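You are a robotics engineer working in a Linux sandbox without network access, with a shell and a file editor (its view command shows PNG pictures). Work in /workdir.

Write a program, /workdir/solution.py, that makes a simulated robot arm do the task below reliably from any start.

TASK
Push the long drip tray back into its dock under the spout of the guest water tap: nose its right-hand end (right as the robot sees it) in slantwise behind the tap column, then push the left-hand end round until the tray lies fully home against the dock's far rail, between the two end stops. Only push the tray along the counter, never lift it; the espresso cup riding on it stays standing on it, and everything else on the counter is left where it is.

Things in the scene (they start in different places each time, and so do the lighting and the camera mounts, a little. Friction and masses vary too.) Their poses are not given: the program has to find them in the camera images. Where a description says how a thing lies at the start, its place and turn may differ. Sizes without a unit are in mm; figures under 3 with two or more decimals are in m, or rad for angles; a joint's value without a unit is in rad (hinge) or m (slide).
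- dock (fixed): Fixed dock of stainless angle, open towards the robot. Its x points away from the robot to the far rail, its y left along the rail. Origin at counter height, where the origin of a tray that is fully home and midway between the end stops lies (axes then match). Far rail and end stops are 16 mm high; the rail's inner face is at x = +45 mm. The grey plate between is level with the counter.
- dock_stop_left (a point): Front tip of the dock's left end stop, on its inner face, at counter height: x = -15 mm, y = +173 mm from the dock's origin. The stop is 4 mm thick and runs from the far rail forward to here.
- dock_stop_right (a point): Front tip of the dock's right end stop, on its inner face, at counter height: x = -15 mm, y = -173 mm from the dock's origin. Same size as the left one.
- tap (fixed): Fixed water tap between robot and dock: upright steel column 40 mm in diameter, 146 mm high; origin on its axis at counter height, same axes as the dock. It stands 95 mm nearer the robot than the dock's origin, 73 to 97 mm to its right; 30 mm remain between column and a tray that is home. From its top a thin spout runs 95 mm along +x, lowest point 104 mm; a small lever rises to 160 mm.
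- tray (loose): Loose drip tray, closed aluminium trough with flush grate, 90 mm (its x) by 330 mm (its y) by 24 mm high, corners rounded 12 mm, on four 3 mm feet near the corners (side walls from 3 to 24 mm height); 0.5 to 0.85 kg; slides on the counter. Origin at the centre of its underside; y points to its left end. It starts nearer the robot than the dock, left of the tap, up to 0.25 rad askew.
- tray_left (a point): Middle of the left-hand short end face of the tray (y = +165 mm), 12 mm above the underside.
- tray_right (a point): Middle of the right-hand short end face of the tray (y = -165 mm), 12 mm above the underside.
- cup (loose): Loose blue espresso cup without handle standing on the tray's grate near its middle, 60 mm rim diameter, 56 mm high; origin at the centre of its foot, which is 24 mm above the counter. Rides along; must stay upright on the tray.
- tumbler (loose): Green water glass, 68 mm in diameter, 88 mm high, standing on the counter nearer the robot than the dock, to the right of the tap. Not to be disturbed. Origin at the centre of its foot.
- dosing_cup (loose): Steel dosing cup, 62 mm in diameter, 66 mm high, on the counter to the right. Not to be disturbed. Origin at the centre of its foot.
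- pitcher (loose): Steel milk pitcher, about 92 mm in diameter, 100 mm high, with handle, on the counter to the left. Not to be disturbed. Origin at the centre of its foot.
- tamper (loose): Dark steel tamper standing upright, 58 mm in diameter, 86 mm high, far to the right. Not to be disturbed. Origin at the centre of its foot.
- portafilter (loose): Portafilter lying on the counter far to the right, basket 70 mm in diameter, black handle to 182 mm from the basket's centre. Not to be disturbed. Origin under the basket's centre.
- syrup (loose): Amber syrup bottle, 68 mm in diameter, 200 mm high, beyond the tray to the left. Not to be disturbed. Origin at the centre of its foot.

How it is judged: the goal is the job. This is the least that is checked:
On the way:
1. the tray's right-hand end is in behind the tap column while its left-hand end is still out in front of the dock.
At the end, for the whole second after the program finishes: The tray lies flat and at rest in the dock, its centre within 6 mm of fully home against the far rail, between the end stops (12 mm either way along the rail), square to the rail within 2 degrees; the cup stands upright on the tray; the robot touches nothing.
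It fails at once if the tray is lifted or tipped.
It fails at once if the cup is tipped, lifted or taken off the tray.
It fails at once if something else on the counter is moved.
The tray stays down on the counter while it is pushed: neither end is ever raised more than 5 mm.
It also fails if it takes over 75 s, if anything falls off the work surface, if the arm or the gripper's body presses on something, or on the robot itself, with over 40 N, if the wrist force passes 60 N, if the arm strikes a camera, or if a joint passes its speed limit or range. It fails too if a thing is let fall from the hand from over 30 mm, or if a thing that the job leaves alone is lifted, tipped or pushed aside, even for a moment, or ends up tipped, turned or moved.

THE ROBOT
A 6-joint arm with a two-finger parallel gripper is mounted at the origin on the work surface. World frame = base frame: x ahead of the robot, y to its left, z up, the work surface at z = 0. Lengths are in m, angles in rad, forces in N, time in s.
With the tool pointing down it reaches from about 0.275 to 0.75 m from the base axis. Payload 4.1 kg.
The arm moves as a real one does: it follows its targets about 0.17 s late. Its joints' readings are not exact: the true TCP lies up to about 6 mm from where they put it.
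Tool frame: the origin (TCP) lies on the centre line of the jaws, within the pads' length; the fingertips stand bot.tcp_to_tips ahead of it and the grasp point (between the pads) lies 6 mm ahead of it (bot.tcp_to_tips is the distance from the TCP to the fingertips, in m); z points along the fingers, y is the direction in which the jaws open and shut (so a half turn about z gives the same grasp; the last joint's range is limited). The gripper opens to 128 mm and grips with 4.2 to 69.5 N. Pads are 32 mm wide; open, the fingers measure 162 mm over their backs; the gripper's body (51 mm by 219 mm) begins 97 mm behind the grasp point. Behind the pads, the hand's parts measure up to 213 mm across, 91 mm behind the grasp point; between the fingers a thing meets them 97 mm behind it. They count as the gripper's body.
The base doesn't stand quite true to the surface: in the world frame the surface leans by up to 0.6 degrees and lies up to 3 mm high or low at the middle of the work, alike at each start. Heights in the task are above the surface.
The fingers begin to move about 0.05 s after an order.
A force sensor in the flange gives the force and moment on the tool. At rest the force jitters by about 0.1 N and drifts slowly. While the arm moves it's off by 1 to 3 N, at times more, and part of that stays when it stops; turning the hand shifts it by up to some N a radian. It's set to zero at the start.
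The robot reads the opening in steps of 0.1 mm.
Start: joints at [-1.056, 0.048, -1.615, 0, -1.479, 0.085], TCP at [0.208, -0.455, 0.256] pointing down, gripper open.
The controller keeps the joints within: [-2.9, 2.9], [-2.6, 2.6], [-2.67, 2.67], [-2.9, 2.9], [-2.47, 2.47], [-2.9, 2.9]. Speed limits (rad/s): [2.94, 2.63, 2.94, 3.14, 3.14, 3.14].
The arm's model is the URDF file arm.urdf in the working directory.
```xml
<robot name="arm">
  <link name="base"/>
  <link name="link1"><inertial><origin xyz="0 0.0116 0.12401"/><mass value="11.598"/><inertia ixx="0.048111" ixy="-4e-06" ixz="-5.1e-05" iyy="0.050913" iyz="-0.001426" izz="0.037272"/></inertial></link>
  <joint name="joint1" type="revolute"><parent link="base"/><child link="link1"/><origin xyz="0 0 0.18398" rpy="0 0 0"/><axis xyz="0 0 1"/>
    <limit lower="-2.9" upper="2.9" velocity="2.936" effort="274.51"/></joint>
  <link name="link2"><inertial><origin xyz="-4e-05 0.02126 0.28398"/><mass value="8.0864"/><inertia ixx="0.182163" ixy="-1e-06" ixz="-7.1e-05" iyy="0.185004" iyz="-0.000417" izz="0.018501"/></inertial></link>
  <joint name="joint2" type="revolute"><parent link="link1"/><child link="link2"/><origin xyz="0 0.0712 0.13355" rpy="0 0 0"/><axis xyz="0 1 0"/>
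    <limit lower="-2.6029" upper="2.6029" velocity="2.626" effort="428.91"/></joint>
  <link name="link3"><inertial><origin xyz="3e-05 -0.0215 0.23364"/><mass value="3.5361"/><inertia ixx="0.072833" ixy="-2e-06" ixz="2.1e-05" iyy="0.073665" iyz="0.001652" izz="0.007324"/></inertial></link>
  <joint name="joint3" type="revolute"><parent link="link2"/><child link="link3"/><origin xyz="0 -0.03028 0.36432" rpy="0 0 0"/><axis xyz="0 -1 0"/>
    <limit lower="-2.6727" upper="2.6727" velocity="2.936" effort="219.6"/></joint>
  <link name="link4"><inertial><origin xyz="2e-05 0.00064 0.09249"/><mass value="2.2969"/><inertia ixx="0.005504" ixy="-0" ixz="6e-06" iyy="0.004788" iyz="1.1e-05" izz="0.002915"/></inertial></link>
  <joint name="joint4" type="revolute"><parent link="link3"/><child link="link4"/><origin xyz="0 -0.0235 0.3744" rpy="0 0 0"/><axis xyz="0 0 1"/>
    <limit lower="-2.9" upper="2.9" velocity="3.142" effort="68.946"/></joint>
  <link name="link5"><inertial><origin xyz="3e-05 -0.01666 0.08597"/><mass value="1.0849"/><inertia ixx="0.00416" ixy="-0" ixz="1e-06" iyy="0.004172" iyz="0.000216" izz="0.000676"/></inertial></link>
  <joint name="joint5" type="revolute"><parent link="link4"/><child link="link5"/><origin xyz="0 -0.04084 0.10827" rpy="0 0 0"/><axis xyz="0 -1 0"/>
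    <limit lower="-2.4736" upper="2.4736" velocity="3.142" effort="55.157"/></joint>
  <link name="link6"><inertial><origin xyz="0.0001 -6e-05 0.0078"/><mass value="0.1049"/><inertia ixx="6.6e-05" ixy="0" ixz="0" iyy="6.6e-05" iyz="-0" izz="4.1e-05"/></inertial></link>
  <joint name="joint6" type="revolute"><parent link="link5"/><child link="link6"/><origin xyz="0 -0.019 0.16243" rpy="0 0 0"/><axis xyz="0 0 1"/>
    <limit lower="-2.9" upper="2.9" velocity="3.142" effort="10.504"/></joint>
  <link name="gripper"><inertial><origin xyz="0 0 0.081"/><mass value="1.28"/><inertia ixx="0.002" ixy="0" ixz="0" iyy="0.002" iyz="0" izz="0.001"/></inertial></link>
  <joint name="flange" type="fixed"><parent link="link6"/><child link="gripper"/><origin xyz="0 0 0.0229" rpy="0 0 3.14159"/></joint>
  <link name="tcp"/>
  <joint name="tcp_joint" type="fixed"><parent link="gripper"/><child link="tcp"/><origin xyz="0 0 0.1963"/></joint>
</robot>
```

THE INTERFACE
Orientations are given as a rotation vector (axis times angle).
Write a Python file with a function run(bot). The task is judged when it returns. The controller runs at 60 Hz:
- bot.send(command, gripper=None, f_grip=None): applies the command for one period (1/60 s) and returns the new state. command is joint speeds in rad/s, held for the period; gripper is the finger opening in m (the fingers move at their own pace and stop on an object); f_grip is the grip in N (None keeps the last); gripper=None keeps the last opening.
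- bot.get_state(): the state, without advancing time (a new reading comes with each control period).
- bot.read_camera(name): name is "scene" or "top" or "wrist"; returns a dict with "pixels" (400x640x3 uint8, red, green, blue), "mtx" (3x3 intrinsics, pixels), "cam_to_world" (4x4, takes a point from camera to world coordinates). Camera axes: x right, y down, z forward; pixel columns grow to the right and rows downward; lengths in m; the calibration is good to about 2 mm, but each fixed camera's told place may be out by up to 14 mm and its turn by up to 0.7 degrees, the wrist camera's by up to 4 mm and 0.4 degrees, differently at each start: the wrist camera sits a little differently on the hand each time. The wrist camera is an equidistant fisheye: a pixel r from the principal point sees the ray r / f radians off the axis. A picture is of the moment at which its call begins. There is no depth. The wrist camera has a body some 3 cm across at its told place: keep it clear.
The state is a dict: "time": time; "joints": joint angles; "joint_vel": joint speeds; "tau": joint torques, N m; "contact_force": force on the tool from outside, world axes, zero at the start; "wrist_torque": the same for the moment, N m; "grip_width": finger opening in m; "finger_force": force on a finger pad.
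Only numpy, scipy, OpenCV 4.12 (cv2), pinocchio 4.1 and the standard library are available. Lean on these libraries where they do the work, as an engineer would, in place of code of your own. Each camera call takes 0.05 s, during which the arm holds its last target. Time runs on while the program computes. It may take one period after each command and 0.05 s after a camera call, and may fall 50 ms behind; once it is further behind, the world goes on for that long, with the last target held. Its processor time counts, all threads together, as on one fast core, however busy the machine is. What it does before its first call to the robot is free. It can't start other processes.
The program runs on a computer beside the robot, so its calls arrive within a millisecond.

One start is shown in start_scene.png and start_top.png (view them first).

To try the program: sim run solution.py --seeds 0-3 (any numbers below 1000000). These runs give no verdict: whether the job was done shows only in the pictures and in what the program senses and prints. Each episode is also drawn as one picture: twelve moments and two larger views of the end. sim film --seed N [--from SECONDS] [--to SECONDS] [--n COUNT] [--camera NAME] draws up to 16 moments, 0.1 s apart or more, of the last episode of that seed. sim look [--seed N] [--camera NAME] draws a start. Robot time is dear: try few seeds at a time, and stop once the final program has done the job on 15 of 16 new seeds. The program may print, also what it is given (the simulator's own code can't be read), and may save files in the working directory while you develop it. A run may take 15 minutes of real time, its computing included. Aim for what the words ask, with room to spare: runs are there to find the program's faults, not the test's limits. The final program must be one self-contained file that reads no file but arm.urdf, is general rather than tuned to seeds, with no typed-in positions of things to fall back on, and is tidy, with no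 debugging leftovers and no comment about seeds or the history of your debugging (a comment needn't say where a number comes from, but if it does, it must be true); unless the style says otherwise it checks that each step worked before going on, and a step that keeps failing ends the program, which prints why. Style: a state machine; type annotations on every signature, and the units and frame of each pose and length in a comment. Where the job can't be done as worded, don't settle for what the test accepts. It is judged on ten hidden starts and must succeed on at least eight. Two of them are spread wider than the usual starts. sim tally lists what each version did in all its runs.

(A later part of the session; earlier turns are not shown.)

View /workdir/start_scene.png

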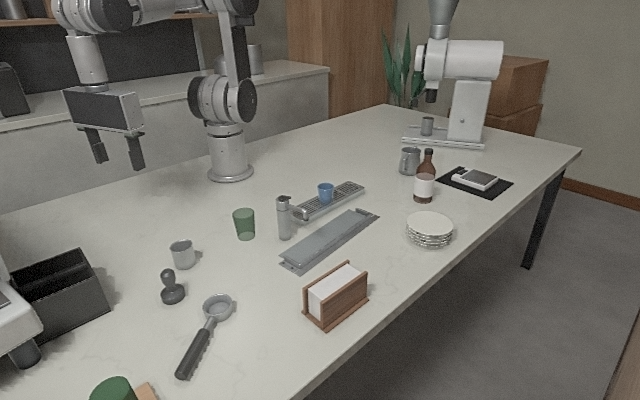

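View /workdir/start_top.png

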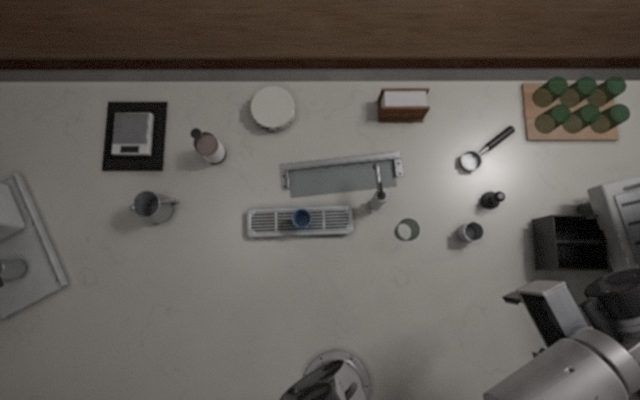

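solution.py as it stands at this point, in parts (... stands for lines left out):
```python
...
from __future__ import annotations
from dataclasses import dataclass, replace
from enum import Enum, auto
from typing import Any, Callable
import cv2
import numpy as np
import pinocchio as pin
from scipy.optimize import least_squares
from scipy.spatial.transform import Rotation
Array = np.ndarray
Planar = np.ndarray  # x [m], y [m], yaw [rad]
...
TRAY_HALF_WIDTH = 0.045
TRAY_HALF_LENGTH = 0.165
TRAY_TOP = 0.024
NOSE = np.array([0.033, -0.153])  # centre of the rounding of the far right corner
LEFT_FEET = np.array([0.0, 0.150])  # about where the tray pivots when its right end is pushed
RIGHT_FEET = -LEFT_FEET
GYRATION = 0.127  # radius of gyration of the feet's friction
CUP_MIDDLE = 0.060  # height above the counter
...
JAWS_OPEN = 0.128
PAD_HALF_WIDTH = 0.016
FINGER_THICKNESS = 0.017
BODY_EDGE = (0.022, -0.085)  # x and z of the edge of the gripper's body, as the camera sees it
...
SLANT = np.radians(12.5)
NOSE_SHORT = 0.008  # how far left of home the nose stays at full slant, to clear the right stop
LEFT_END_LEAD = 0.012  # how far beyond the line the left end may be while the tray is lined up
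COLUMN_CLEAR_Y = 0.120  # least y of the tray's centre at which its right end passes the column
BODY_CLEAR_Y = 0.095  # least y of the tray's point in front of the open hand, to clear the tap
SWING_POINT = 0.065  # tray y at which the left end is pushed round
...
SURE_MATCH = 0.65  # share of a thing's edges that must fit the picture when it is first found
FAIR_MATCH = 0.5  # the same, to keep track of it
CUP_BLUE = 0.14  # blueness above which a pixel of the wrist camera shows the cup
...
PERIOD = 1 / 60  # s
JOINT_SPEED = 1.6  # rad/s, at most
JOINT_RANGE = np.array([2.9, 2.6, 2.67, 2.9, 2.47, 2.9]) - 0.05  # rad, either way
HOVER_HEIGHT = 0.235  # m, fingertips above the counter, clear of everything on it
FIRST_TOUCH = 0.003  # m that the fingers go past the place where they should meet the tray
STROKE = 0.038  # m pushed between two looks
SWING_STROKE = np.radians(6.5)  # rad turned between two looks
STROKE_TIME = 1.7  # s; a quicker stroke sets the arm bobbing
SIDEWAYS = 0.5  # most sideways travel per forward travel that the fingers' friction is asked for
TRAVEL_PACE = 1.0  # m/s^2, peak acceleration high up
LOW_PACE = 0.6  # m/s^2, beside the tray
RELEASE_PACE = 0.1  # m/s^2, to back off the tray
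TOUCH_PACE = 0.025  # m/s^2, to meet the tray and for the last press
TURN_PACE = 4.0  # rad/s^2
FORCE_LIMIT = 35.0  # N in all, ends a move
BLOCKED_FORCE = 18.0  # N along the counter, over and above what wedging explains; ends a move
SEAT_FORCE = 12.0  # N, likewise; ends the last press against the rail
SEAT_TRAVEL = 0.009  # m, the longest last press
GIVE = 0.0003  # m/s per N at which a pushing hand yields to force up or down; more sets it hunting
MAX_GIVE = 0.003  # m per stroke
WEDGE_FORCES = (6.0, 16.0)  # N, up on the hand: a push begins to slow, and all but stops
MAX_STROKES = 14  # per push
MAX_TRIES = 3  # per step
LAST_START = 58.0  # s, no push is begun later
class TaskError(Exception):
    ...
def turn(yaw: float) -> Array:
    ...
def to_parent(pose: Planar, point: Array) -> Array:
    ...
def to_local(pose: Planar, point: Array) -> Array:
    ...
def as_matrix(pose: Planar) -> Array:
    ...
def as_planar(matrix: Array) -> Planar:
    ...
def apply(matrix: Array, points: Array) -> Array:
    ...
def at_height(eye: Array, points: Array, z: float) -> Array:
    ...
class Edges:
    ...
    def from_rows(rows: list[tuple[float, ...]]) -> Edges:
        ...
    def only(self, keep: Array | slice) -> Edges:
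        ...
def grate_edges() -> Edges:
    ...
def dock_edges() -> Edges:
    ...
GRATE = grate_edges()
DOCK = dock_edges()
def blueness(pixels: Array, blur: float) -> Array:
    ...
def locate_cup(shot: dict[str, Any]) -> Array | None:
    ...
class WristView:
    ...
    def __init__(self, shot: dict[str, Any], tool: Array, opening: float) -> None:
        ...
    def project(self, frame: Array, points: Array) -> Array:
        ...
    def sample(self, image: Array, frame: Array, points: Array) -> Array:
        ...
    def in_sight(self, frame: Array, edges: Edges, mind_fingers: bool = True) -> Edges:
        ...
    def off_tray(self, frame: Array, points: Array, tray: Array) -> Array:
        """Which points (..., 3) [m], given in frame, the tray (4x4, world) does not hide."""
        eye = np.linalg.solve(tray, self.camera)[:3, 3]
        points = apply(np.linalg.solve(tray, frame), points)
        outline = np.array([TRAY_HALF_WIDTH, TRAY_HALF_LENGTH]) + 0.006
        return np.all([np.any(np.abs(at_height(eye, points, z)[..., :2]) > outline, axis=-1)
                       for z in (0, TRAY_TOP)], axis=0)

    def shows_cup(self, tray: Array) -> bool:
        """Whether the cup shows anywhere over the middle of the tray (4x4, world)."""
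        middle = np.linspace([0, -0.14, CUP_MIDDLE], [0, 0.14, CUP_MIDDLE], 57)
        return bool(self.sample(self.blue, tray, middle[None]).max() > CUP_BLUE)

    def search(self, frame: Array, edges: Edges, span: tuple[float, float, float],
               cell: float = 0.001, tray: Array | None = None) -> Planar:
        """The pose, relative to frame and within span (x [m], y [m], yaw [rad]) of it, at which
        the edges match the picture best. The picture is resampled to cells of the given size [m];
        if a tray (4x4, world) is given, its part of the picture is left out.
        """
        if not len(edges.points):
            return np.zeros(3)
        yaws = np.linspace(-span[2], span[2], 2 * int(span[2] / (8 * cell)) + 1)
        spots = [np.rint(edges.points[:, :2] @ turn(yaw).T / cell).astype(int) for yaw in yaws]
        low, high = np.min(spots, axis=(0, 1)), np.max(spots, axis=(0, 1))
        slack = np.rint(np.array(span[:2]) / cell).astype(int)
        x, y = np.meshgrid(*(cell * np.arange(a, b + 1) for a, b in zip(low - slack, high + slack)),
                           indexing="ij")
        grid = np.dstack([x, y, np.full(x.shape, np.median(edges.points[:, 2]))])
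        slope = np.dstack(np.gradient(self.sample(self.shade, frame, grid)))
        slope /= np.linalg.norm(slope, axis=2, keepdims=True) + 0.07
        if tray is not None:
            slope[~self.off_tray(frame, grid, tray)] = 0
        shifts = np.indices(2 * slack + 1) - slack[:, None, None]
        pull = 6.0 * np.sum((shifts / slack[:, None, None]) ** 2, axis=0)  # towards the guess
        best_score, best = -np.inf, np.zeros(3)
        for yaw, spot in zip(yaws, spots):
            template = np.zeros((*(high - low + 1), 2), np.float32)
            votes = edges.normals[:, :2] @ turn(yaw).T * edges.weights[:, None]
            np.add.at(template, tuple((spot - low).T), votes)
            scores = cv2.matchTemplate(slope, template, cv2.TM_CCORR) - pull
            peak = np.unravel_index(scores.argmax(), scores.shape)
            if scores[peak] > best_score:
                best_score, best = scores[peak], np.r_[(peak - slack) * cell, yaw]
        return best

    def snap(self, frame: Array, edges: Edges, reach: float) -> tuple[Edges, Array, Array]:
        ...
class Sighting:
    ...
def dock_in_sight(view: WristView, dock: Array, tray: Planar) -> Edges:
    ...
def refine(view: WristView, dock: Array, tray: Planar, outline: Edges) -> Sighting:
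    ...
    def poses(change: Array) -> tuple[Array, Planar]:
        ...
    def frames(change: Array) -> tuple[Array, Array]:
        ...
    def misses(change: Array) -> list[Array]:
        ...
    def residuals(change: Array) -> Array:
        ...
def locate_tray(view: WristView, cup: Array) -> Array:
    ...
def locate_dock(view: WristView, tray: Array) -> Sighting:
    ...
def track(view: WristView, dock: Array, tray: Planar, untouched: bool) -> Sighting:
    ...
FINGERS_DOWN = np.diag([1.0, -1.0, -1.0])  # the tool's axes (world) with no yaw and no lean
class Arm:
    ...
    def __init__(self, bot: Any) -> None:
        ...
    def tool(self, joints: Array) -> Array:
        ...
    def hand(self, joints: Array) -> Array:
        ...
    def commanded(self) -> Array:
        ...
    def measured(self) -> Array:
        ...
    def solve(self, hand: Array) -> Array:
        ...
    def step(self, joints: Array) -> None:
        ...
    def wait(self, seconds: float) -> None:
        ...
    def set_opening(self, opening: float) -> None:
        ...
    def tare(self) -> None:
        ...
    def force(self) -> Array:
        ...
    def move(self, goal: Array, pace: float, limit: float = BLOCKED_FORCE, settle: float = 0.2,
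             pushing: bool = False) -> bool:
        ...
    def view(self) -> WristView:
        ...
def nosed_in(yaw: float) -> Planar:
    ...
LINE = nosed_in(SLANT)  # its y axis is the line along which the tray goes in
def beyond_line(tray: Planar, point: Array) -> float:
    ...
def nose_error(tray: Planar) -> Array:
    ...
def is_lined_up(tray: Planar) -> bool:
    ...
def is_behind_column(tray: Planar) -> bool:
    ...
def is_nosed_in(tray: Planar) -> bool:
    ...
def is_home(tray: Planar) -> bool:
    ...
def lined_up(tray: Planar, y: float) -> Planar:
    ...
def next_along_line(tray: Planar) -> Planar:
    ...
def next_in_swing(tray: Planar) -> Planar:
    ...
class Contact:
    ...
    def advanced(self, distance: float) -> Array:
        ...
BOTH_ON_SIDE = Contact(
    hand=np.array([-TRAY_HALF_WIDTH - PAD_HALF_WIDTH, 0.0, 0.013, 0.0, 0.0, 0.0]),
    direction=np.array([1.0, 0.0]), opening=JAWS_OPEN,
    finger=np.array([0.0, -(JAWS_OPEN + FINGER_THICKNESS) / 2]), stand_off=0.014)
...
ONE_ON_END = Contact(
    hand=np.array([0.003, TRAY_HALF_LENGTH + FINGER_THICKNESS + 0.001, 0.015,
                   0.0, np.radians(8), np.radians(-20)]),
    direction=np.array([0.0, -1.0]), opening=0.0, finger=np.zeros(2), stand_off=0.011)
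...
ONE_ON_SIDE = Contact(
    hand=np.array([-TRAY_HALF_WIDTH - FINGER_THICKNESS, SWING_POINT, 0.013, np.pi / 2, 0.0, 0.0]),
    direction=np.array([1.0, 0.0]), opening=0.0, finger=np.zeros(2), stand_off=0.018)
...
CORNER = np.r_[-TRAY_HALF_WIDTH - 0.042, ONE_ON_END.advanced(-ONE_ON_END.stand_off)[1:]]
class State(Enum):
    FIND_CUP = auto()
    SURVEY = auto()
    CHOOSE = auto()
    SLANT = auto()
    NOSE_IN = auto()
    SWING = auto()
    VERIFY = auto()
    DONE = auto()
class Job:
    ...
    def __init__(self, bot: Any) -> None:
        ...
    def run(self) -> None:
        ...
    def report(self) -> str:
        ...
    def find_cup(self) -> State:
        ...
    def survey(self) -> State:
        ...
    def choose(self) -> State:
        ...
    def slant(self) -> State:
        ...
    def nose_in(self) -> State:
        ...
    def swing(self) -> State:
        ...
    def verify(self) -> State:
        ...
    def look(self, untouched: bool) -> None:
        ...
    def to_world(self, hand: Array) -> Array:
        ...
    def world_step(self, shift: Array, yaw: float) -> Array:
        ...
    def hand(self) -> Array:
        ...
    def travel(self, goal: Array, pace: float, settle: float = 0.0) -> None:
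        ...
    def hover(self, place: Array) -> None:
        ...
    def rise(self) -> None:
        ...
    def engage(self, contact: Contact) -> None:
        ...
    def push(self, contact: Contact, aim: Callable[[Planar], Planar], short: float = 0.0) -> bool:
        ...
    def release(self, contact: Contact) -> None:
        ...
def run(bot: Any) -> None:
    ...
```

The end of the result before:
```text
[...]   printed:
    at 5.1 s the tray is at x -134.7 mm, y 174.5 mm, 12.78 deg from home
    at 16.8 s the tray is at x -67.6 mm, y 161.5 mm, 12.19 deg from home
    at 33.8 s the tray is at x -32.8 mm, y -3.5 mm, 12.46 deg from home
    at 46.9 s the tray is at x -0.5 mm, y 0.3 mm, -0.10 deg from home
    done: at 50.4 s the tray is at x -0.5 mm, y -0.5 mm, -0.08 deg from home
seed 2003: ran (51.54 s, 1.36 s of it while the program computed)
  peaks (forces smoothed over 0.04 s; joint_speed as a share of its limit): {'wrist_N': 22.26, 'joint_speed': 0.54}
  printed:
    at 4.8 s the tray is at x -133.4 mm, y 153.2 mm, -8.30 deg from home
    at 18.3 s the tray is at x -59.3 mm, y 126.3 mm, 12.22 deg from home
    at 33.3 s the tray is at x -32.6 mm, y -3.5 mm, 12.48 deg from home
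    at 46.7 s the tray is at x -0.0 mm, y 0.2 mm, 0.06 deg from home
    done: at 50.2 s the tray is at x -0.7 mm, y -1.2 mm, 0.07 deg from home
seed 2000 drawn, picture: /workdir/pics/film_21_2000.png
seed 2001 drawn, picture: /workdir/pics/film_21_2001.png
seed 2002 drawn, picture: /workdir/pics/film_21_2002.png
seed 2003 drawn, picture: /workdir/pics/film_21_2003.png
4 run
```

```bash
cd /workdir; for r in 2004-2007 2008-2011 2012-2015; do sim run solution.py --seeds $r | grep -v drawn; done; sim tally
```

View /workdir/pics/film_21_2003.png

```text
seed 2004: ran (49.21 s, 1.77 s of it while the program computed)
  peaks (forces smoothed over 0.04 s; joint_speed as a share of its limit): {'wrist_N': 23.85, 'joint_speed': 0.55}
  printed:
    at 5.5 s the tray is at x -127.5 mm, y 152.1 mm, 5.52 deg from home
    at 17.0 s the tray is at x -61.5 mm, y 132.9 mm, 12.60 deg from home
    at 32.1 s the tray is at x -32.7 mm, y -2.9 mm, 12.28 deg from home
    at 44.4 s the tray is at x -0.0 mm, y -0.3 mm, 0.04 deg from home
    done: at 47.9 s the tray is at x -0.5 mm, y -0.8 mm, -0.02 deg from home
seed 2005: ran (48.89 s, 1.54 s of it while the program computed)
  peaks (forces smoothed over 0.04 s; joint_speed as a share of its limit): {'wrist_N': 25.06, 'joint_speed': 0.51}
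  printed:
    at 4.8 s the tray is at x -124.4 mm, y 146.0 mm, 7.84 deg from home
    at 16.4 s the tray is at x -61.0 mm, y 129.2 mm, 12.52 deg from home
    at 31.4 s the tray is at x -33.2 mm, y -3.4 mm, 12.13 deg from home
    at 44.0 s the tray is at x -0.5 mm, y 0.1 mm, -0.11 deg from home
    done: at 47.5 s the tray is at x -0.6 mm, y -0.2 mm, -0.06 deg from home
seed 2006: ran (54.71 s, 1.89 s of it while the program computed)
  peaks (forces smoothed over 0.04 s; joint_speed as a share of its limit): {'wrist_N': 24.8, 'joint_speed': 0.55}
  printed:
    at 5.7 s the tray is at x -129.7 mm, y 176.5 mm, 2.12 deg from home
    at 19.2 s the tray is at x -66.0 mm, y 155.9 mm, 12.48 deg from home
    at 36.3 s the tray is at x -32.5 mm, y -3.0 mm, 12.49 deg from home
    at 49.9 s the tray is at x 0.3 mm, y -0.7 mm, 0.09 deg from home
    done: at 53.4 s the tray is at x -0.5 mm, y -1.2 mm, 0.10 deg from home
seed 2007: ran (49.6 s, 1.67 s of it while the program computed)
  peaks (forces smoothed over 0.04 s; joint_speed as a share of its limit): {'wrist_N': 23.98, 'joint_speed': 0.55}
  printed:
    at 5.6 s the tray is at x -135.9 mm, y 168.9 mm, 6.68 deg from home
    at 17.1 s the tray is at x -64.2 mm, y 146.7 mm, 12.36 deg from home
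    at 32.1 s the tray is at x -33.0 mm, y -3.0 mm, 12.23 deg from home
    at 44.8 s the tray is at x -0.1 mm, y 0.3 mm, 0.00 deg from home
    done: at 48.2 s the tray is at x -0.7 mm, y 0.1 mm, -0.05 deg from home
4 run
seed 2008: ran (49.08 s, 1.69 s of it while the program computed)
  peaks (forces smoothed over 0.04 s; joint_speed as a share of its limit): {'wrist_N': 25.39, 'joint_speed': 0.51}
  printed:
    at 5.1 s the tray is at x -119.1 mm, y 148.1 mm, 11.51 deg from home
    at 16.8 s the tray is at x -62.3 mm, y 133.4 mm, 12.36 deg from home
    at 31.7 s the tray is at x -33.2 mm, y -2.9 mm, 12.35 deg from home
    at 44.3 s the tray is at x -0.5 mm, y 0.1 mm, -0.09 deg from home
    done: at 47.7 s the tray is at x -0.4 mm, y -0.7 mm, -0.06 deg from home
seed 2009: ran (51.34 s, 1.27 s of it while the program computed)
  peaks (forces smoothed over 0.04 s; joint_speed as a share of its limit): {'wrist_N': 23.85, 'joint_speed': 0.55}
  printed:
    at 5.3 s the tray is at x -132.0 mm, y 170.0 mm, 1.87 deg from home
    at 18.7 s the tray is at x -64.5 mm, y 145.7 mm, 12.49 deg from home
    at 33.8 s the tray is at x -33.3 mm, y -2.9 mm, 12.17 deg from home
    at 46.5 s the tray is at x 0.7 mm, y 1.9 mm, 0.27 deg from home
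    done: at 50.0 s the tray is at x -0.3 mm, y 0.9 mm, 0.07 deg from home
seed 2010: ran (51.37 s, 1.87 s of it while the program computed)
  peaks (forces smoothed over 0.04 s; joint_speed as a share of its limit): {'wrist_N': 27.0, 'joint_speed': 0.55}
  printed:
    at 5.7 s the tray is at x -121.3 mm, y 151.7 mm, -0.12 deg from home
    at 19.2 s the tray is at x -61.8 mm, y 132.1 mm, 12.65 deg from home
    at 34.2 s the tray is at x -33.0 mm, y -2.9 mm, 12.23 deg from home
    at 46.6 s the tray is at x -0.5 mm, y 0.9 mm, -0.08 deg from home
    done: at 50.0 s the tray is at x -0.9 mm, y 0.3 mm, 0.03 deg from home
seed 2011: ran (51.01 s, 1.36 s of it while the program computed)
  peaks (forces smoothed over 0.04 s; joint_speed as a share of its limit): {'wrist_N': 23.73, 'joint_speed': 0.53}
  printed:
    at 5.1 s the tray is at x -120.0 mm, y 147.0 mm, -3.57 deg from home
    at 18.7 s the tray is at x -60.2 mm, y 126.4 mm, 12.44 deg from home
    at 33.7 s the tray is at x -33.2 mm, y -3.1 mm, 12.37 deg from home
    at 46.2 s the tray is at x -0.8 mm, y 0.1 mm, -0.15 deg from home
    done: at 49.7 s the tray is at x -0.9 mm, y -0.9 mm, 0.04 deg from home
4 run
seed 2012: ran (51.71 s, 1.71 s of it while the program computed)
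  peaks (forces smoothed over 0.04 s; joint_speed as a share of its limit): {'wrist_N': 23.66, 'joint_speed': 0.55}
  printed:
    at 5.7 s the tray is at x -129.2 mm, y 147.9 mm, -3.13 deg from home
    at 19.3 s the tray is at x -59.6 mm, y 124.5 mm, 12.39 deg from home
    at 34.3 s the tray is at x -32.4 mm, y -3.2 mm, 12.39 deg from home
    at 46.9 s the tray is at x 0.5 mm, y 0.1 mm, 0.18 deg from home
    done: at 50.4 s the tray is at x -0.6 mm, y -0.6 mm, 0.04 deg from home
seed 2013: ran (52.68 s, 1.41 s of it while the program computed)
  peaks (forces smoothed over 0.04 s; joint_speed as a share of its limit): {'wrist_N': 25.16, 'joint_speed': 0.53}
  printed:
    at 4.7 s the tray is at x -118.9 mm, y 175.4 mm, -4.03 deg from home
    at 18.4 s the tray is at x -66.6 mm, y 156.2 mm, 12.43 deg from home
    at 35.5 s the tray is at x -33.4 mm, y -3.4 mm, 12.24 deg from home
    at 47.8 s the tray is at x -0.4 mm, y -0.2 mm, -0.08 deg from home
    stopped: the cup is no longer on the tray
seed 2014: ran (51.26 s, 1.68 s of it while the program computed)
  peaks (forces smoothed over 0.04 s; joint_speed as a share of its limit): {'wrist_N': 25.63, 'joint_speed': 0.54}
  printed:
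    at 5.3 s the tray is at x -122.4 mm, y 167.7 mm, -4.14 deg from home
    at 18.8 s the tray is at x -64.9 mm, y 146.5 mm, 12.64 deg from home
    at 33.9 s the tray is at x -33.5 mm, y -3.5 mm, 12.46 deg from home
    at 46.4 s the tray is at x -0.4 mm, y 1.1 mm, -0.10 deg from home
    done: at 49.9 s the tray is at x 0.3 mm, y 0.3 mm, -0.10 deg from home
seed 2015: ran (49.07 s, 1.78 s of it while the program computed)
  peaks (forces smoothed over 0.04 s; joint_speed as a share of its limit): {'wrist_N': 24.22, 'joint_speed': 0.51}
  printed:
    at 5.0 s the tray is at x -121.4 mm, y 154.9 mm, 9.52 deg from home
    at 16.5 s the tray is at x -62.5 mm, y 139.1 mm, 12.23 deg from home
    at 31.6 s the tray is at x -32.5 mm, y -3.0 mm, 12.38 deg from home
    at 44.2 s the tray is at x -0.3 mm, y -0.4 mm, -0.09 deg from home
    stopped: the cup is no longer on the tray
4 run
version 1, dev/probe0.py: 1 runs, on seeds 6; peak wrist force 2 N, highest fall 0 mm, largest shift of a thing to be left alone 0 mm
version 2, dev/probe1.py: 5 runs, on seeds 1-5; peak wrist force 2 N, highest fall 0 mm, largest shift of a thing to be left alone 0 mm
version 3, dev/logged.py: 1 runs, on seeds 6; peak wrist force 19 N, highest fall 0 mm, largest shift of a thing to be left alone 0 mm
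version 4, dev/logged.py: 2 runs, on seeds 105,129; peak wrist force 31 N, highest fall 0 mm, largest shift of a thing to be left alone 0 mm
version 5, dev/logged.py: 3 runs, on seeds 104-105,129; peak wrist force 31 N, highest fall 0 mm, largest shift of a thing to be left alone 0 mm
version 6, dev/logged.py: 2 runs, on seeds 129,131; peak wrist force 29 N, highest fall 0 mm, largest shift of a thing to be left alone 0 mm
version 7, dev/logged.py: 3 runs, on seeds 100,112,124; peak wrist force 26 N, highest fall 0 mm, largest shift of a thing to be left alone 0 mm
version 8, solution.py as it stands: 16 runs, on seeds 2000-2015; peak wrist force 27 N, highest fall 0 mm, largest shift of a thing to be left alone 0 mm
```

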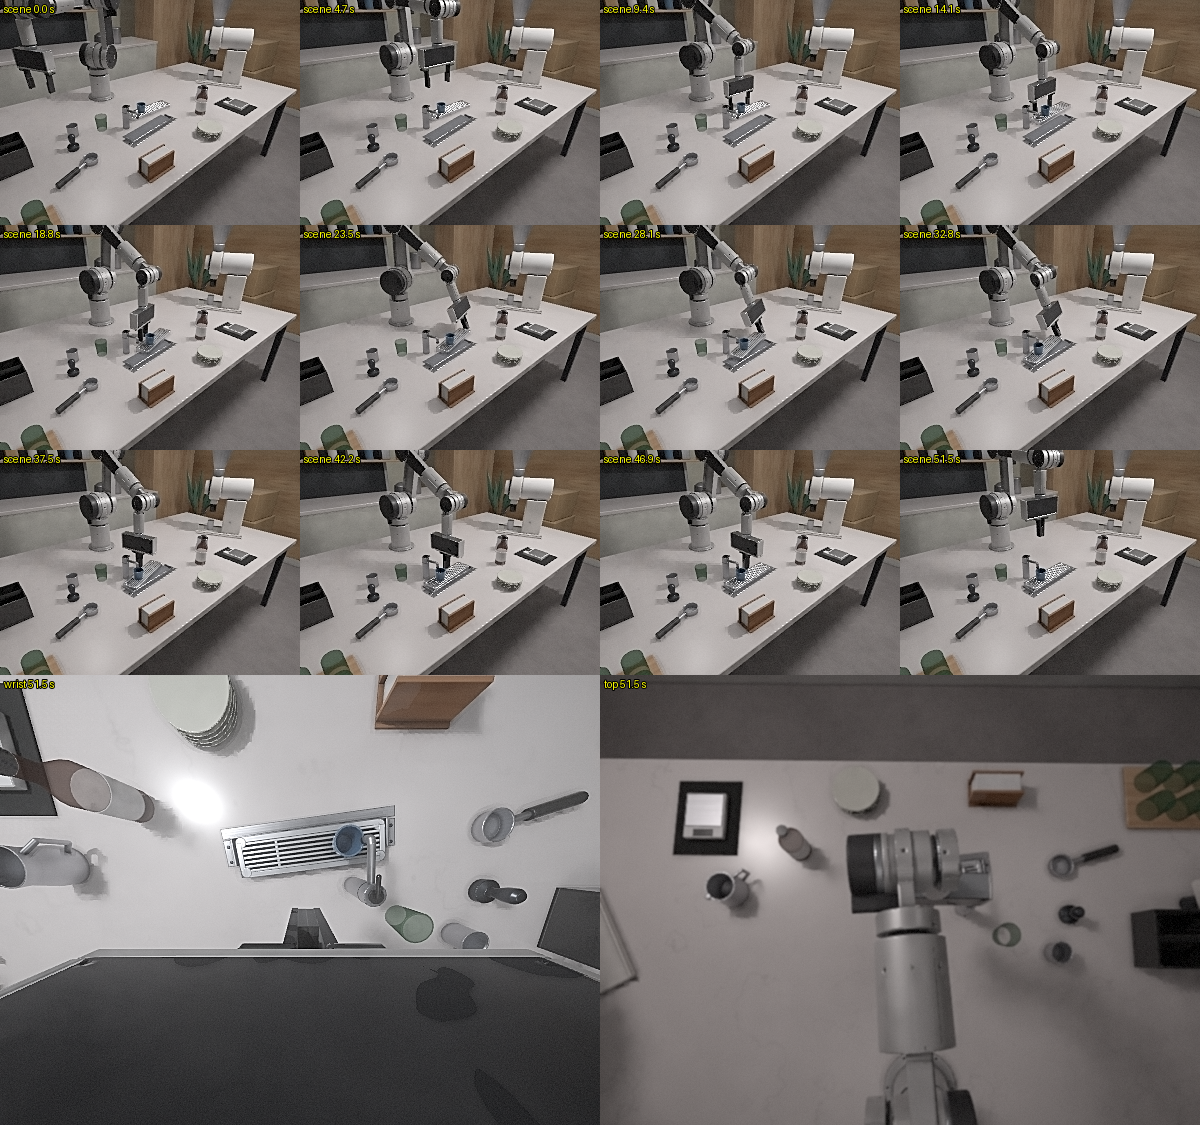

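```bash
cd /workdir; python3 - <<'E'
import cv2,numpy as np,glob,sys
from solution import blueness
ims=[]
for s in range(2000,2016):
    a=cv2.imread(glob.glob(f'pics/film_*_{s}.png')[0])[675:,:600];c=a[100:250,190:430]
    b=blueness(c[...,::-1].copy(),2.);print(s,'%.3f median %.3f'%(b.max(),np.median(b)))
    c=cv2.resize(c,None,fx=2,fy=2,interpolation=cv2.INTER_CUBIC);cv2.putText(c,str(s),(5,290),0,.7,(0,0,255),2);ims.append(c)
cv2.imwrite('m.png',np.vstack([np.hstack(ims[i:i+4]) for i in range(0,16,4)]))
E
```

View /workdir/m.png

```text
2000 0.167 median 0.003
2001 0.285 median 0.000
2002 0.318 median -0.003
2003 0.172 median -0.002
2004 0.254 median -0.004
2005 0.252 median -0.002
2006 0.314 median 0.008
2007 0.276 median 0.001
2008 0.275 median 0.022
2009 0.294 median -0.009
2010 0.184 median 0.001
2011 0.159 median -0.006
2012 0.141 median 0.016
2013 0.281 median 0.003
2014 0.178 median 0.003
2015 0.125 median 0.013
```

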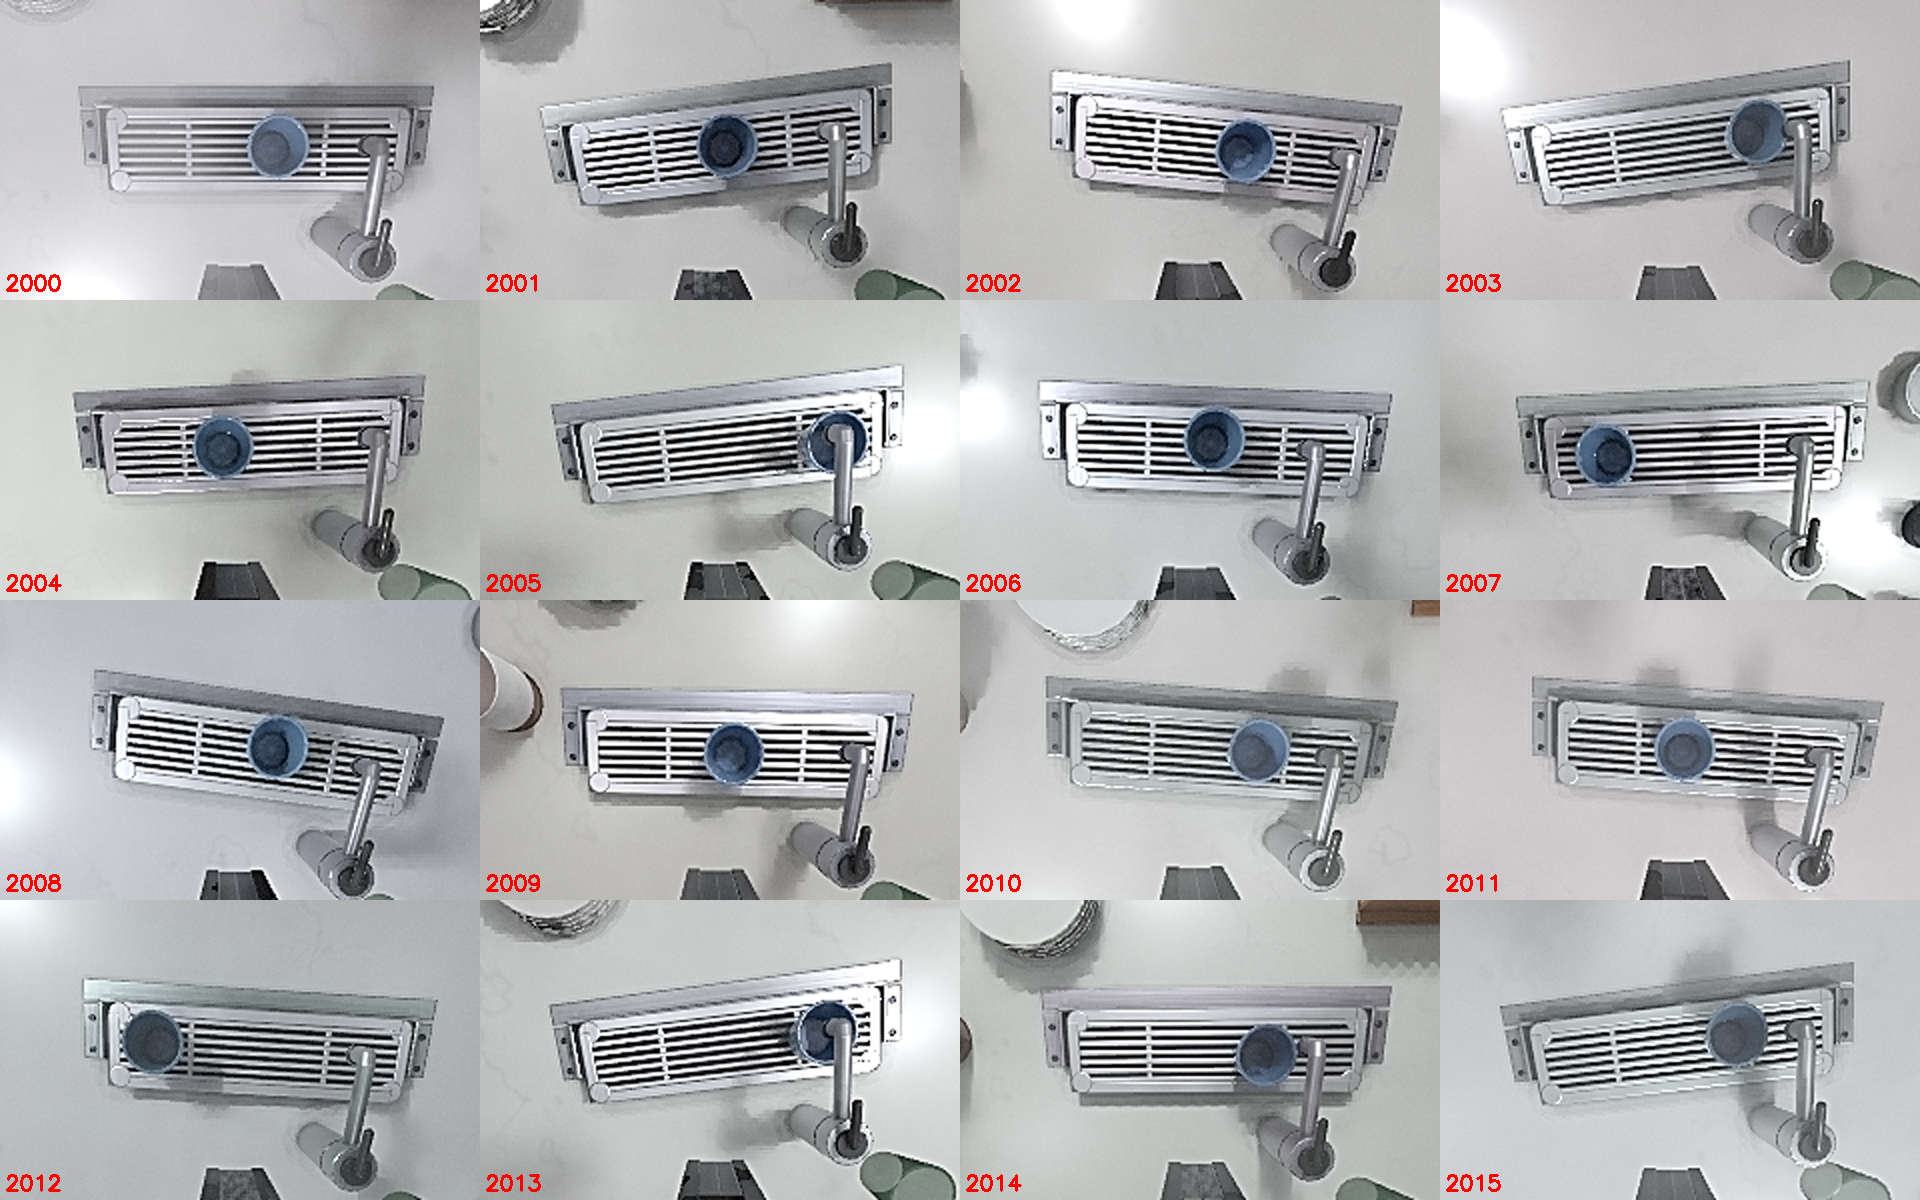

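```bash
cd /workdir; python3 - <<'E'
exec(open('dev/ed.py').read())
between("    def shows_cup","    def search",'''    def shows_cup(self, tray: Array) -> bool:
        """Whether a spot much bluer than the rest shows over the tray (4x4, world)."""
        x, y = np.meshgrid(np.linspace(-0.035, 0.035, 15), np.linspace(-0.15, 0.15, 61))  # m
        blue = self.sample(self.blue, tray, np.dstack([x, y, np.full(x.shape, CUP_MIDDLE)]))
        return bool(blue.max() - np.median(blue) > 0.07)

''')
R("the cup is no longer on the tray","the cup is not to be seen on the tray")
save()
E
python3 - <<'E'
import pickle
from solution import *
for f in '102840 13137 79879 13262 111233 41487 44793 65780'.split():
    l=pickle.load(open(f'dev/l_{f}.pkl','rb'))['looks'][-1];v=WristView(l['c'],l['tool'],l['op']);T=l['dock']@as_matrix(l['tray'])
    x,y=np.meshgrid(np.linspace(-.035,.035,15),np.linspace(-.15,.15,61));b=v.sample(v.blue,T,np.dstack([x,y,0*x+.06]));yc=y.flat[b.argmax()]
    print(f,v.shows_cup(T),'with cup %.3f, away from cup %.3f'%(b.max()-np.median(b),b[abs(y-yc)>.08].max()-np.median(b)))
E
for r in 3000-3003 3004-3007 3008-3011 3012-3015; do sim run solution.py --seeds $r | grep -v -e drawn -e printed; done; sim tally | tail -2
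python3 - <<'E'
import cv2,numpy as np,glob
ims=[]
for s in range(3000,3016):
    c=cv2.imread(glob.glob(f'pics/film_*_{s}.png')[0])[675:,:600][100:250,190:430]
    c=cv2.resize(c,None,fx=2,fy=2,interpolation=cv2.INTER_CUBIC);cv2.putText(c,str(s),(5,290),0,.7,(0,0,255),2);ims.append(c)
cv2.imwrite('m.png',np.vstack([np.hstack(ims[i:i+4]) for i in range(0,16,4)]))
E
```

View /workdir/m.png

```text
102840 True with cup 0.303, away from cup 0.013
13137 True with cup 0.172, away from cup 0.008
79879 True with cup 0.154, away from cup 0.010
13262 True with cup 0.172, away from cup 0.007
111233 True with cup 0.190, away from cup 0.011
41487 True with cup 0.145, away from cup 0.002
44793 True with cup 0.259, away from cup 0.008
65780 True with cup 0.290, away from cup 0.007
seed 3000: ran (52.08 s, 1.18 s of it while the program computed)
  peaks (forces smoothed over 0.04 s; joint_speed as a share of its limit): {'wrist_N': 24.83, 'joint_speed': 0.53}
    at 4.9 s the tray is at x -119.9 mm, y 171.3 mm, -1.90 deg from home
    at 18.4 s the tray is at x -66.0 mm, y 151.6 mm, 12.51 deg from home
    at 34.8 s the tray is at x -33.1 mm, y -3.7 mm, 12.24 deg from home
    at 47.3 s the tray is at x -0.6 mm, y 0.1 mm, -0.09 deg from home
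    done: at 50.7 s the tray is at x -0.8 mm, y -0.8 mm, 0.10 deg from home
seed 3001: ran (52.18 s, 1.94 s of it while the program computed)
  peaks (forces smoothed over 0.04 s; joint_speed as a share of its limit): {'wrist_N': 25.18, 'joint_speed': 0.55}
    at 5.9 s the tray is at x -131.7 mm, y 158.3 mm, 0.98 deg from home
    at 19.4 s the tray is at x -61.4 mm, y 132.2 mm, 12.23 deg from home
    at 34.4 s the tray is at x -32.8 mm, y -3.5 mm, 12.27 deg from home
    at 47.4 s the tray is at x -0.1 mm, y -0.8 mm, 0.01 deg from home
    done: at 50.8 s the tray is at x -0.3 mm, y -1.3 mm, 0.02 deg from home
seed 3002: ran (51.9 s, 1.57 s of it while the program computed)
  peaks (forces smoothed over 0.04 s; joint_speed as a share of its limit): {'wrist_N': 24.54, 'joint_speed': 0.55}
    at 5.8 s the tray is at x -123.7 mm, y 159.5 mm, -1.70 deg from home
    at 19.4 s the tray is at x -62.4 mm, y 137.3 mm, 12.28 deg from home
    at 34.5 s the tray is at x -32.6 mm, y -3.0 mm, 12.44 deg from home
    at 47.1 s the tray is at x 0.4 mm, y 0.5 mm, 0.16 deg from home
    done: at 50.5 s the tray is at x -0.4 mm, y -0.3 mm, 0.02 deg from home
seed 3003: ran (51.26 s, 1.39 s of it while the program computed)
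  peaks (forces smoothed over 0.04 s; joint_speed as a share of its limit): {'wrist_N': 23.61, 'joint_speed': 0.55}
    at 5.1 s the tray is at x -126.9 mm, y 159.1 mm, -5.95 deg from home
    at 18.7 s the tray is at x -61.6 mm, y 135.0 mm, 12.19 deg from home
    at 33.7 s the tray is at x -32.5 mm, y -3.4 mm, 12.46 deg from home
    at 46.4 s the tray is at x -0.2 mm, y -0.0 mm, -0.01 deg from home
    done: at 49.9 s the tray is at x -0.8 mm, y -1.0 mm, 0.10 deg from home
4 run
seed 3004: ran (49.57 s, 1.8 s of it while the program computed)
  peaks (forces smoothed over 0.04 s; joint_speed as a share of its limit): {'wrist_N': 26.49, 'joint_speed': 0.55}
    at 5.6 s the tray is at x -134.9 mm, y 153.3 mm, 11.55 deg from home
    at 17.3 s the tray is at x -63.5 mm, y 138.1 mm, 12.47 deg from home
    at 32.2 s the tray is at x -32.9 mm, y -3.2 mm, 12.26 deg from home
    at 44.7 s the tray is at x -0.4 mm, y -0.1 mm, -0.11 deg from home
    done: at 48.2 s the tray is at x -1.1 mm, y -0.3 mm, 0.02 deg from home
seed 3005: ran (53.33 s, 1.75 s of it while the program computed)
  peaks (forces smoothed over 0.04 s; joint_speed as a share of its limit): {'wrist_N': 25.44, 'joint_speed': 0.55}
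    at 5.8 s the tray is at x -130.0 mm, y 180.1 mm, -7.97 deg from home
    at 19.2 s the tray is at x -64.7 mm, y 154.7 mm, 11.74 deg from home
    at 35.9 s the tray is at x -33.0 mm, y -3.5 mm, 12.25 deg from home
    at 48.5 s the tray is at x -0.5 mm, y 0.2 mm, -0.10 deg from home
    done: at 52.0 s the tray is at x -0.3 mm, y -0.2 mm, -0.05 deg from home
seed 3006: ran (49.38 s, 2.12 s of it while the program computed)
  peaks (forces smoothed over 0.04 s; joint_speed as a share of its limit): {'wrist_N': 22.56, 'joint_speed': 0.51}
    at 5.3 s the tray is at x -122.6 mm, y 146.8 mm, 2.73 deg from home
    at 17.0 s the tray is at x -59.6 mm, y 125.5 mm, 12.38 deg from home
    at 32.0 s the tray is at x -31.9 mm, y -2.8 mm, 12.65 deg from home
    at 44.6 s the tray is at x -0.0 mm, y -0.2 mm, 0.08 deg from home
    done: at 48.0 s the tray is at x -0.6 mm, y -0.8 mm, 0.04 deg from home
seed 3007: ran (53.13 s, 1.97 s of it while the program computed)
  peaks (forces smoothed over 0.04 s; joint_speed as a share of its limit): {'wrist_N': 24.83, 'joint_speed': 0.55}
    at 5.9 s the tray is at x -136.4 mm, y 177.6 mm, -1.76 deg from home
    at 19.3 s the tray is at x -65.5 mm, y 151.8 mm, 12.49 deg from home
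    at 35.8 s the tray is at x -32.8 mm, y -3.0 mm, 12.16 deg from home
    at 48.3 s the tray is at x -0.4 mm, y 0.2 mm, -0.14 deg from home
    done: at 51.8 s the tray is at x -0.7 mm, y -0.5 mm, -0.03 deg from home
4 run
seed 3008: ran (52.19 s, 1.31 s of it while the program computed)
  peaks (forces smoothed over 0.04 s; joint_speed as a share of its limit): {'wrist_N': 24.6, 'joint_speed': 0.52}
    at 4.9 s the tray is at x -130.9 mm, y 175.3 mm, -6.81 deg from home
    at 18.4 s the tray is at x -64.9 mm, y 149.7 mm, 12.30 deg from home
    at 34.6 s the tray is at x -33.2 mm, y -3.5 mm, 12.52 deg from home
    at 47.4 s the tray is at x -0.2 mm, y 0.3 mm, -0.02 deg from home
    done: at 50.8 s the tray is at x -1.0 mm, y -0.7 mm, -0.09 deg from home
seed 3009: ran (50.88 s, 1.32 s of it while the program computed)
  peaks (forces smoothed over 0.04 s; joint_speed as a share of its limit): {'wrist_N': 25.18, 'joint_speed': 0.51}
    at 5.0 s the tray is at x -128.6 mm, y 148.7 mm, -3.57 deg from home
    at 18.5 s the tray is at x -59.4 mm, y 125.2 mm, 12.33 deg from home
    at 33.5 s the tray is at x -33.2 mm, y -3.5 mm, 12.23 deg from home
    at 46.1 s the tray is at x -0.7 mm, y -0.1 mm, -0.15 deg from home
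    done: at 49.5 s the tray is at x -0.8 mm, y -0.9 mm, 0.00 deg from home
seed 3010: ran (57.02 s, 2.72 s of it while the program computed)
  peaks (forces smoothed over 0.04 s; joint_speed as a share of its limit): {'wrist_N': 25.77, 'joint_speed': 0.52}
    tray and dock are not both to be seen
    at 9.4 s the tray is at x -121.2 mm, y 176.6 mm, -7.37 deg from home
    at 22.9 s the tray is at x -59.5 mm, y 154.9 mm, 10.07 deg from home
    at 39.8 s the tray is at x -32.3 mm, y -2.8 mm, 12.22 deg from home
    at 52.3 s the tray is at x -0.6 mm, y 0.1 mm, -0.13 deg from home
    done: at 55.7 s the tray is at x -0.7 mm, y -0.7 mm, -0.03 deg from home
seed 3011: ran (50.97 s, 1.47 s of it while the program computed)
  peaks (forces smoothed over 0.04 s; joint_speed as a share of its limit): {'wrist_N': 24.45, 'joint_speed': 0.55}
    at 5.2 s the tray is at x -119.2 mm, y 176.9 mm, 10.45 deg from home
    at 16.9 s the tray is at x -69.9 mm, y 167.9 mm, 12.43 deg from home
    at 33.9 s the tray is at x -32.4 mm, y -3.2 mm, 12.19 deg from home
    at 46.1 s the tray is at x -0.5 mm, y 0.0 mm, -0.17 deg from home
    done: at 49.6 s the tray is at x -0.7 mm, y -0.9 mm, -0.04 deg from home
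4 run
seed 3012: ran (50.73 s, 1.19 s of it while the program computed)
  peaks (forces smoothed over 0.04 s; joint_speed as a share of its limit): {'wrist_N': 24.71, 'joint_speed': 0.55}
    at 5.1 s the tray is at x -132.3 mm, y 170.9 mm, 7.72 deg from home
    at 16.5 s the tray is at x -67.2 mm, y 155.5 mm, 12.69 deg from home
    at 33.5 s the tray is at x -32.3 mm, y -2.7 mm, 12.16 deg from home
    at 45.9 s the tray is at x -0.2 mm, y 0.2 mm, -0.02 deg from home
    done: at 49.4 s the tray is at x -1.0 mm, y -0.5 mm, 0.09 deg from home
seed 3013: ran (50.67 s, 1.62 s of it while the program computed)
  peaks (forces smoothed over 0.04 s; joint_speed as a share of its limit): {'wrist_N': 24.5, 'joint_speed': 0.55}
    at 5.9 s the tray is at x -133.3 mm, y 157.4 mm, 6.86 deg from home
    at 17.4 s the tray is at x -61.2 mm, y 136.4 mm, 12.16 deg from home
    at 32.5 s the tray is at x -32.7 mm, y -2.5 mm, 12.59 deg from home
    at 45.9 s the tray is at x 0.4 mm, y 0.4 mm, 0.17 deg from home
    done: at 49.3 s the tray is at x -0.5 mm, y -0.3 mm, -0.00 deg from home
seed 3014: ran (49.83 s, 1.14 s of it while the program computed)
  peaks (forces smoothed over 0.04 s; joint_speed as a share of its limit): {'wrist_N': 23.96, 'joint_speed': 0.51}
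    at 4.6 s the tray is at x -122.5 mm, y 168.4 mm, 1.28 deg from home
    at 16.2 s the tray is at x -64.9 mm, y 147.9 mm, 12.63 deg from home
    at 32.5 s the tray is at x -32.6 mm, y -2.4 mm, 12.27 deg from home
    at 45.0 s the tray is at x -0.2 mm, y -0.1 mm, -0.06 deg from home
    done: at 48.5 s the tray is at x -0.7 mm, y -1.0 mm, -0.07 deg from home
seed 3015: ran (49.0 s, 1.17 s of it while the program computed)
  peaks (forces smoothed over 0.04 s; joint_speed as a share of its limit): {'wrist_N': 23.19, 'joint_speed': 0.52}
    at 4.8 s the tray is at x -126.5 mm, y 147.7 mm, 4.67 deg from home
    at 16.4 s the tray is at x -59.6 mm, y 124.3 mm, 12.13 deg from home
    at 31.4 s the tray is at x -32.9 mm, y -3.2 mm, 12.65 deg from home
    at 44.2 s the tray is at x -0.1 mm, y 0.3 mm, 0.06 deg from home
    done: at 47.6 s the tray is at x -0.4 mm, y -0.4 mm, 0.01 deg from home
4 run
version 8, solution.py: 16 runs, on seeds 2000-2015; peak wrist force 27 N, highest fall 0 mm, largest shift of a thing to be left alone 0 mm
version 9, solution.py as it stands: 16 runs, on seeds 3000-3015; peak wrist force 26 N, highest fall 0 mm, largest shift of a thing to be left alone 0 mm
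```

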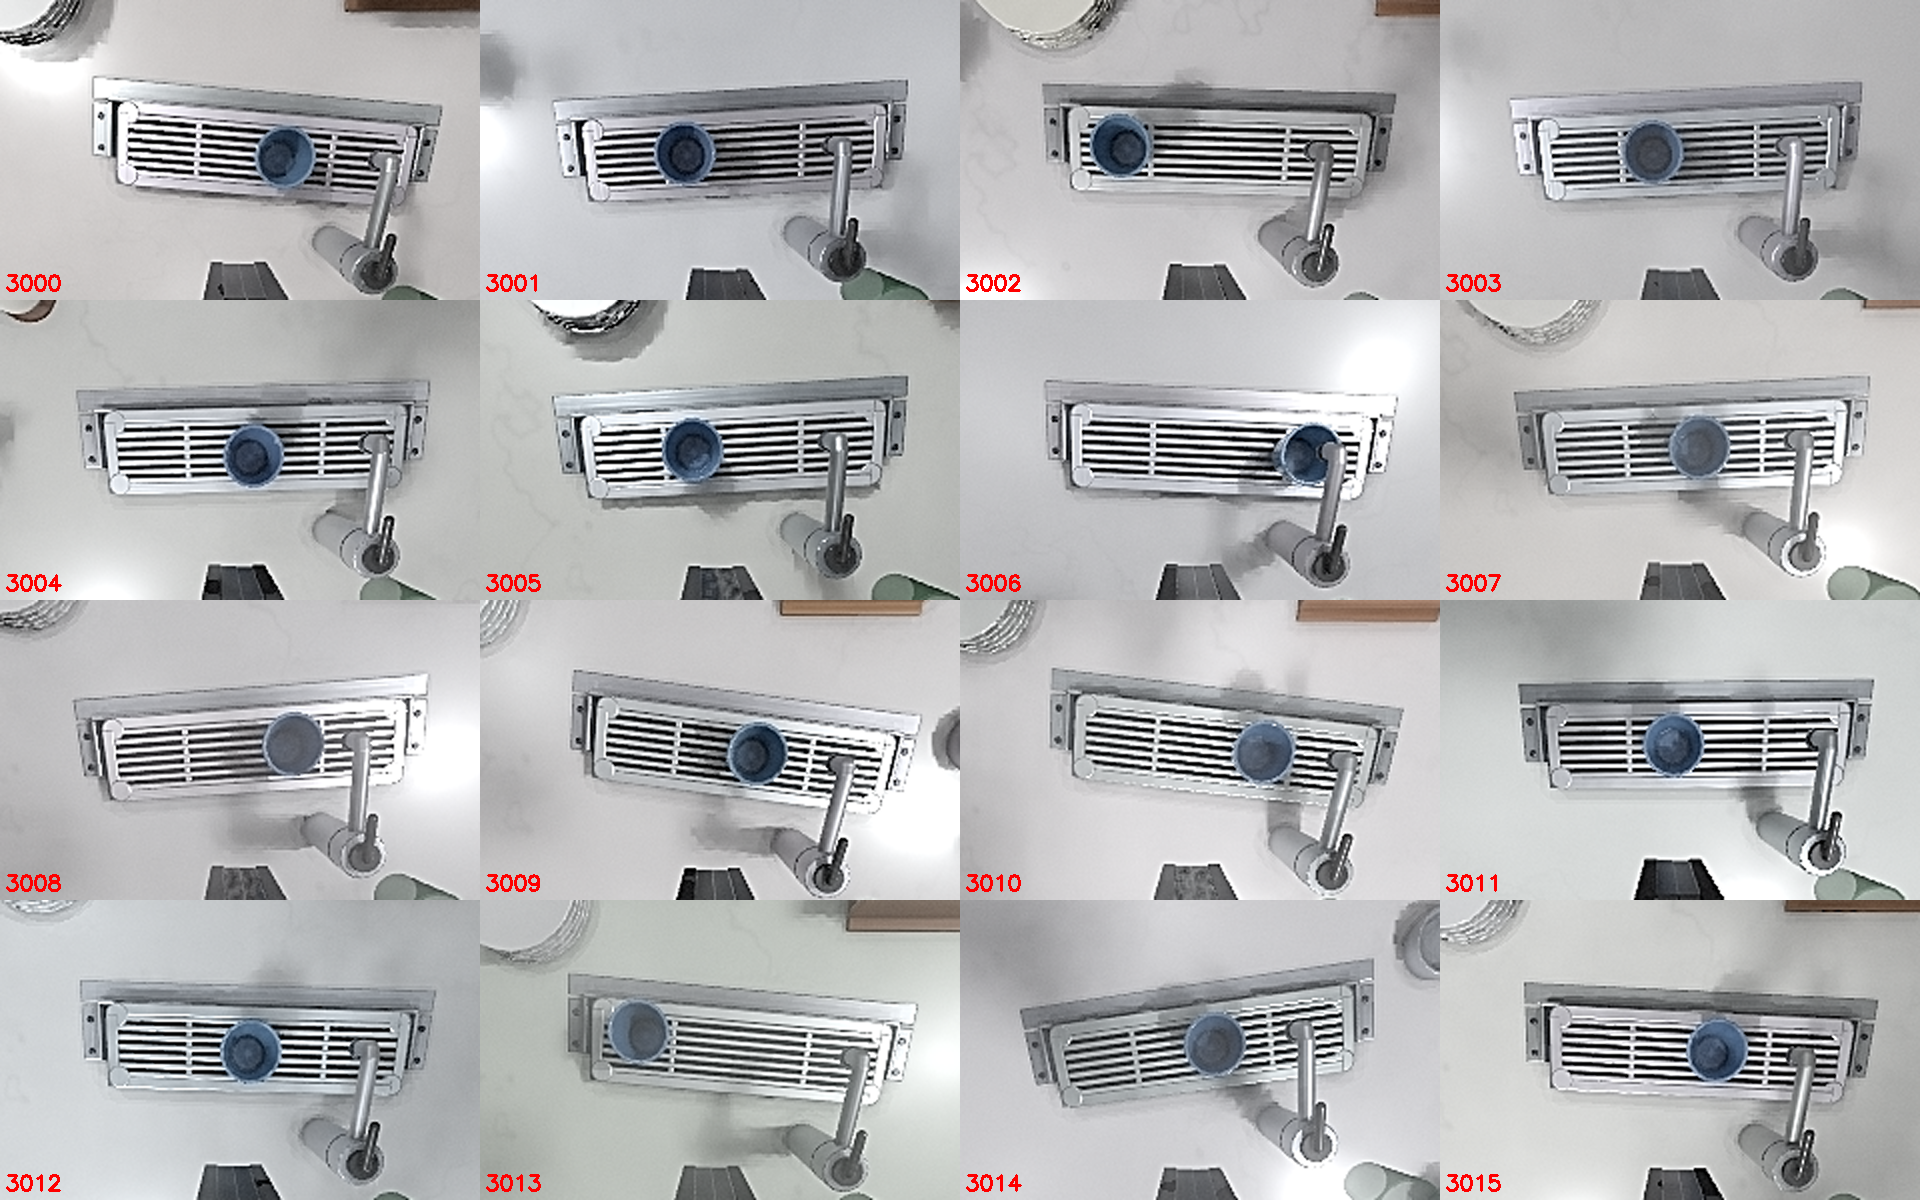

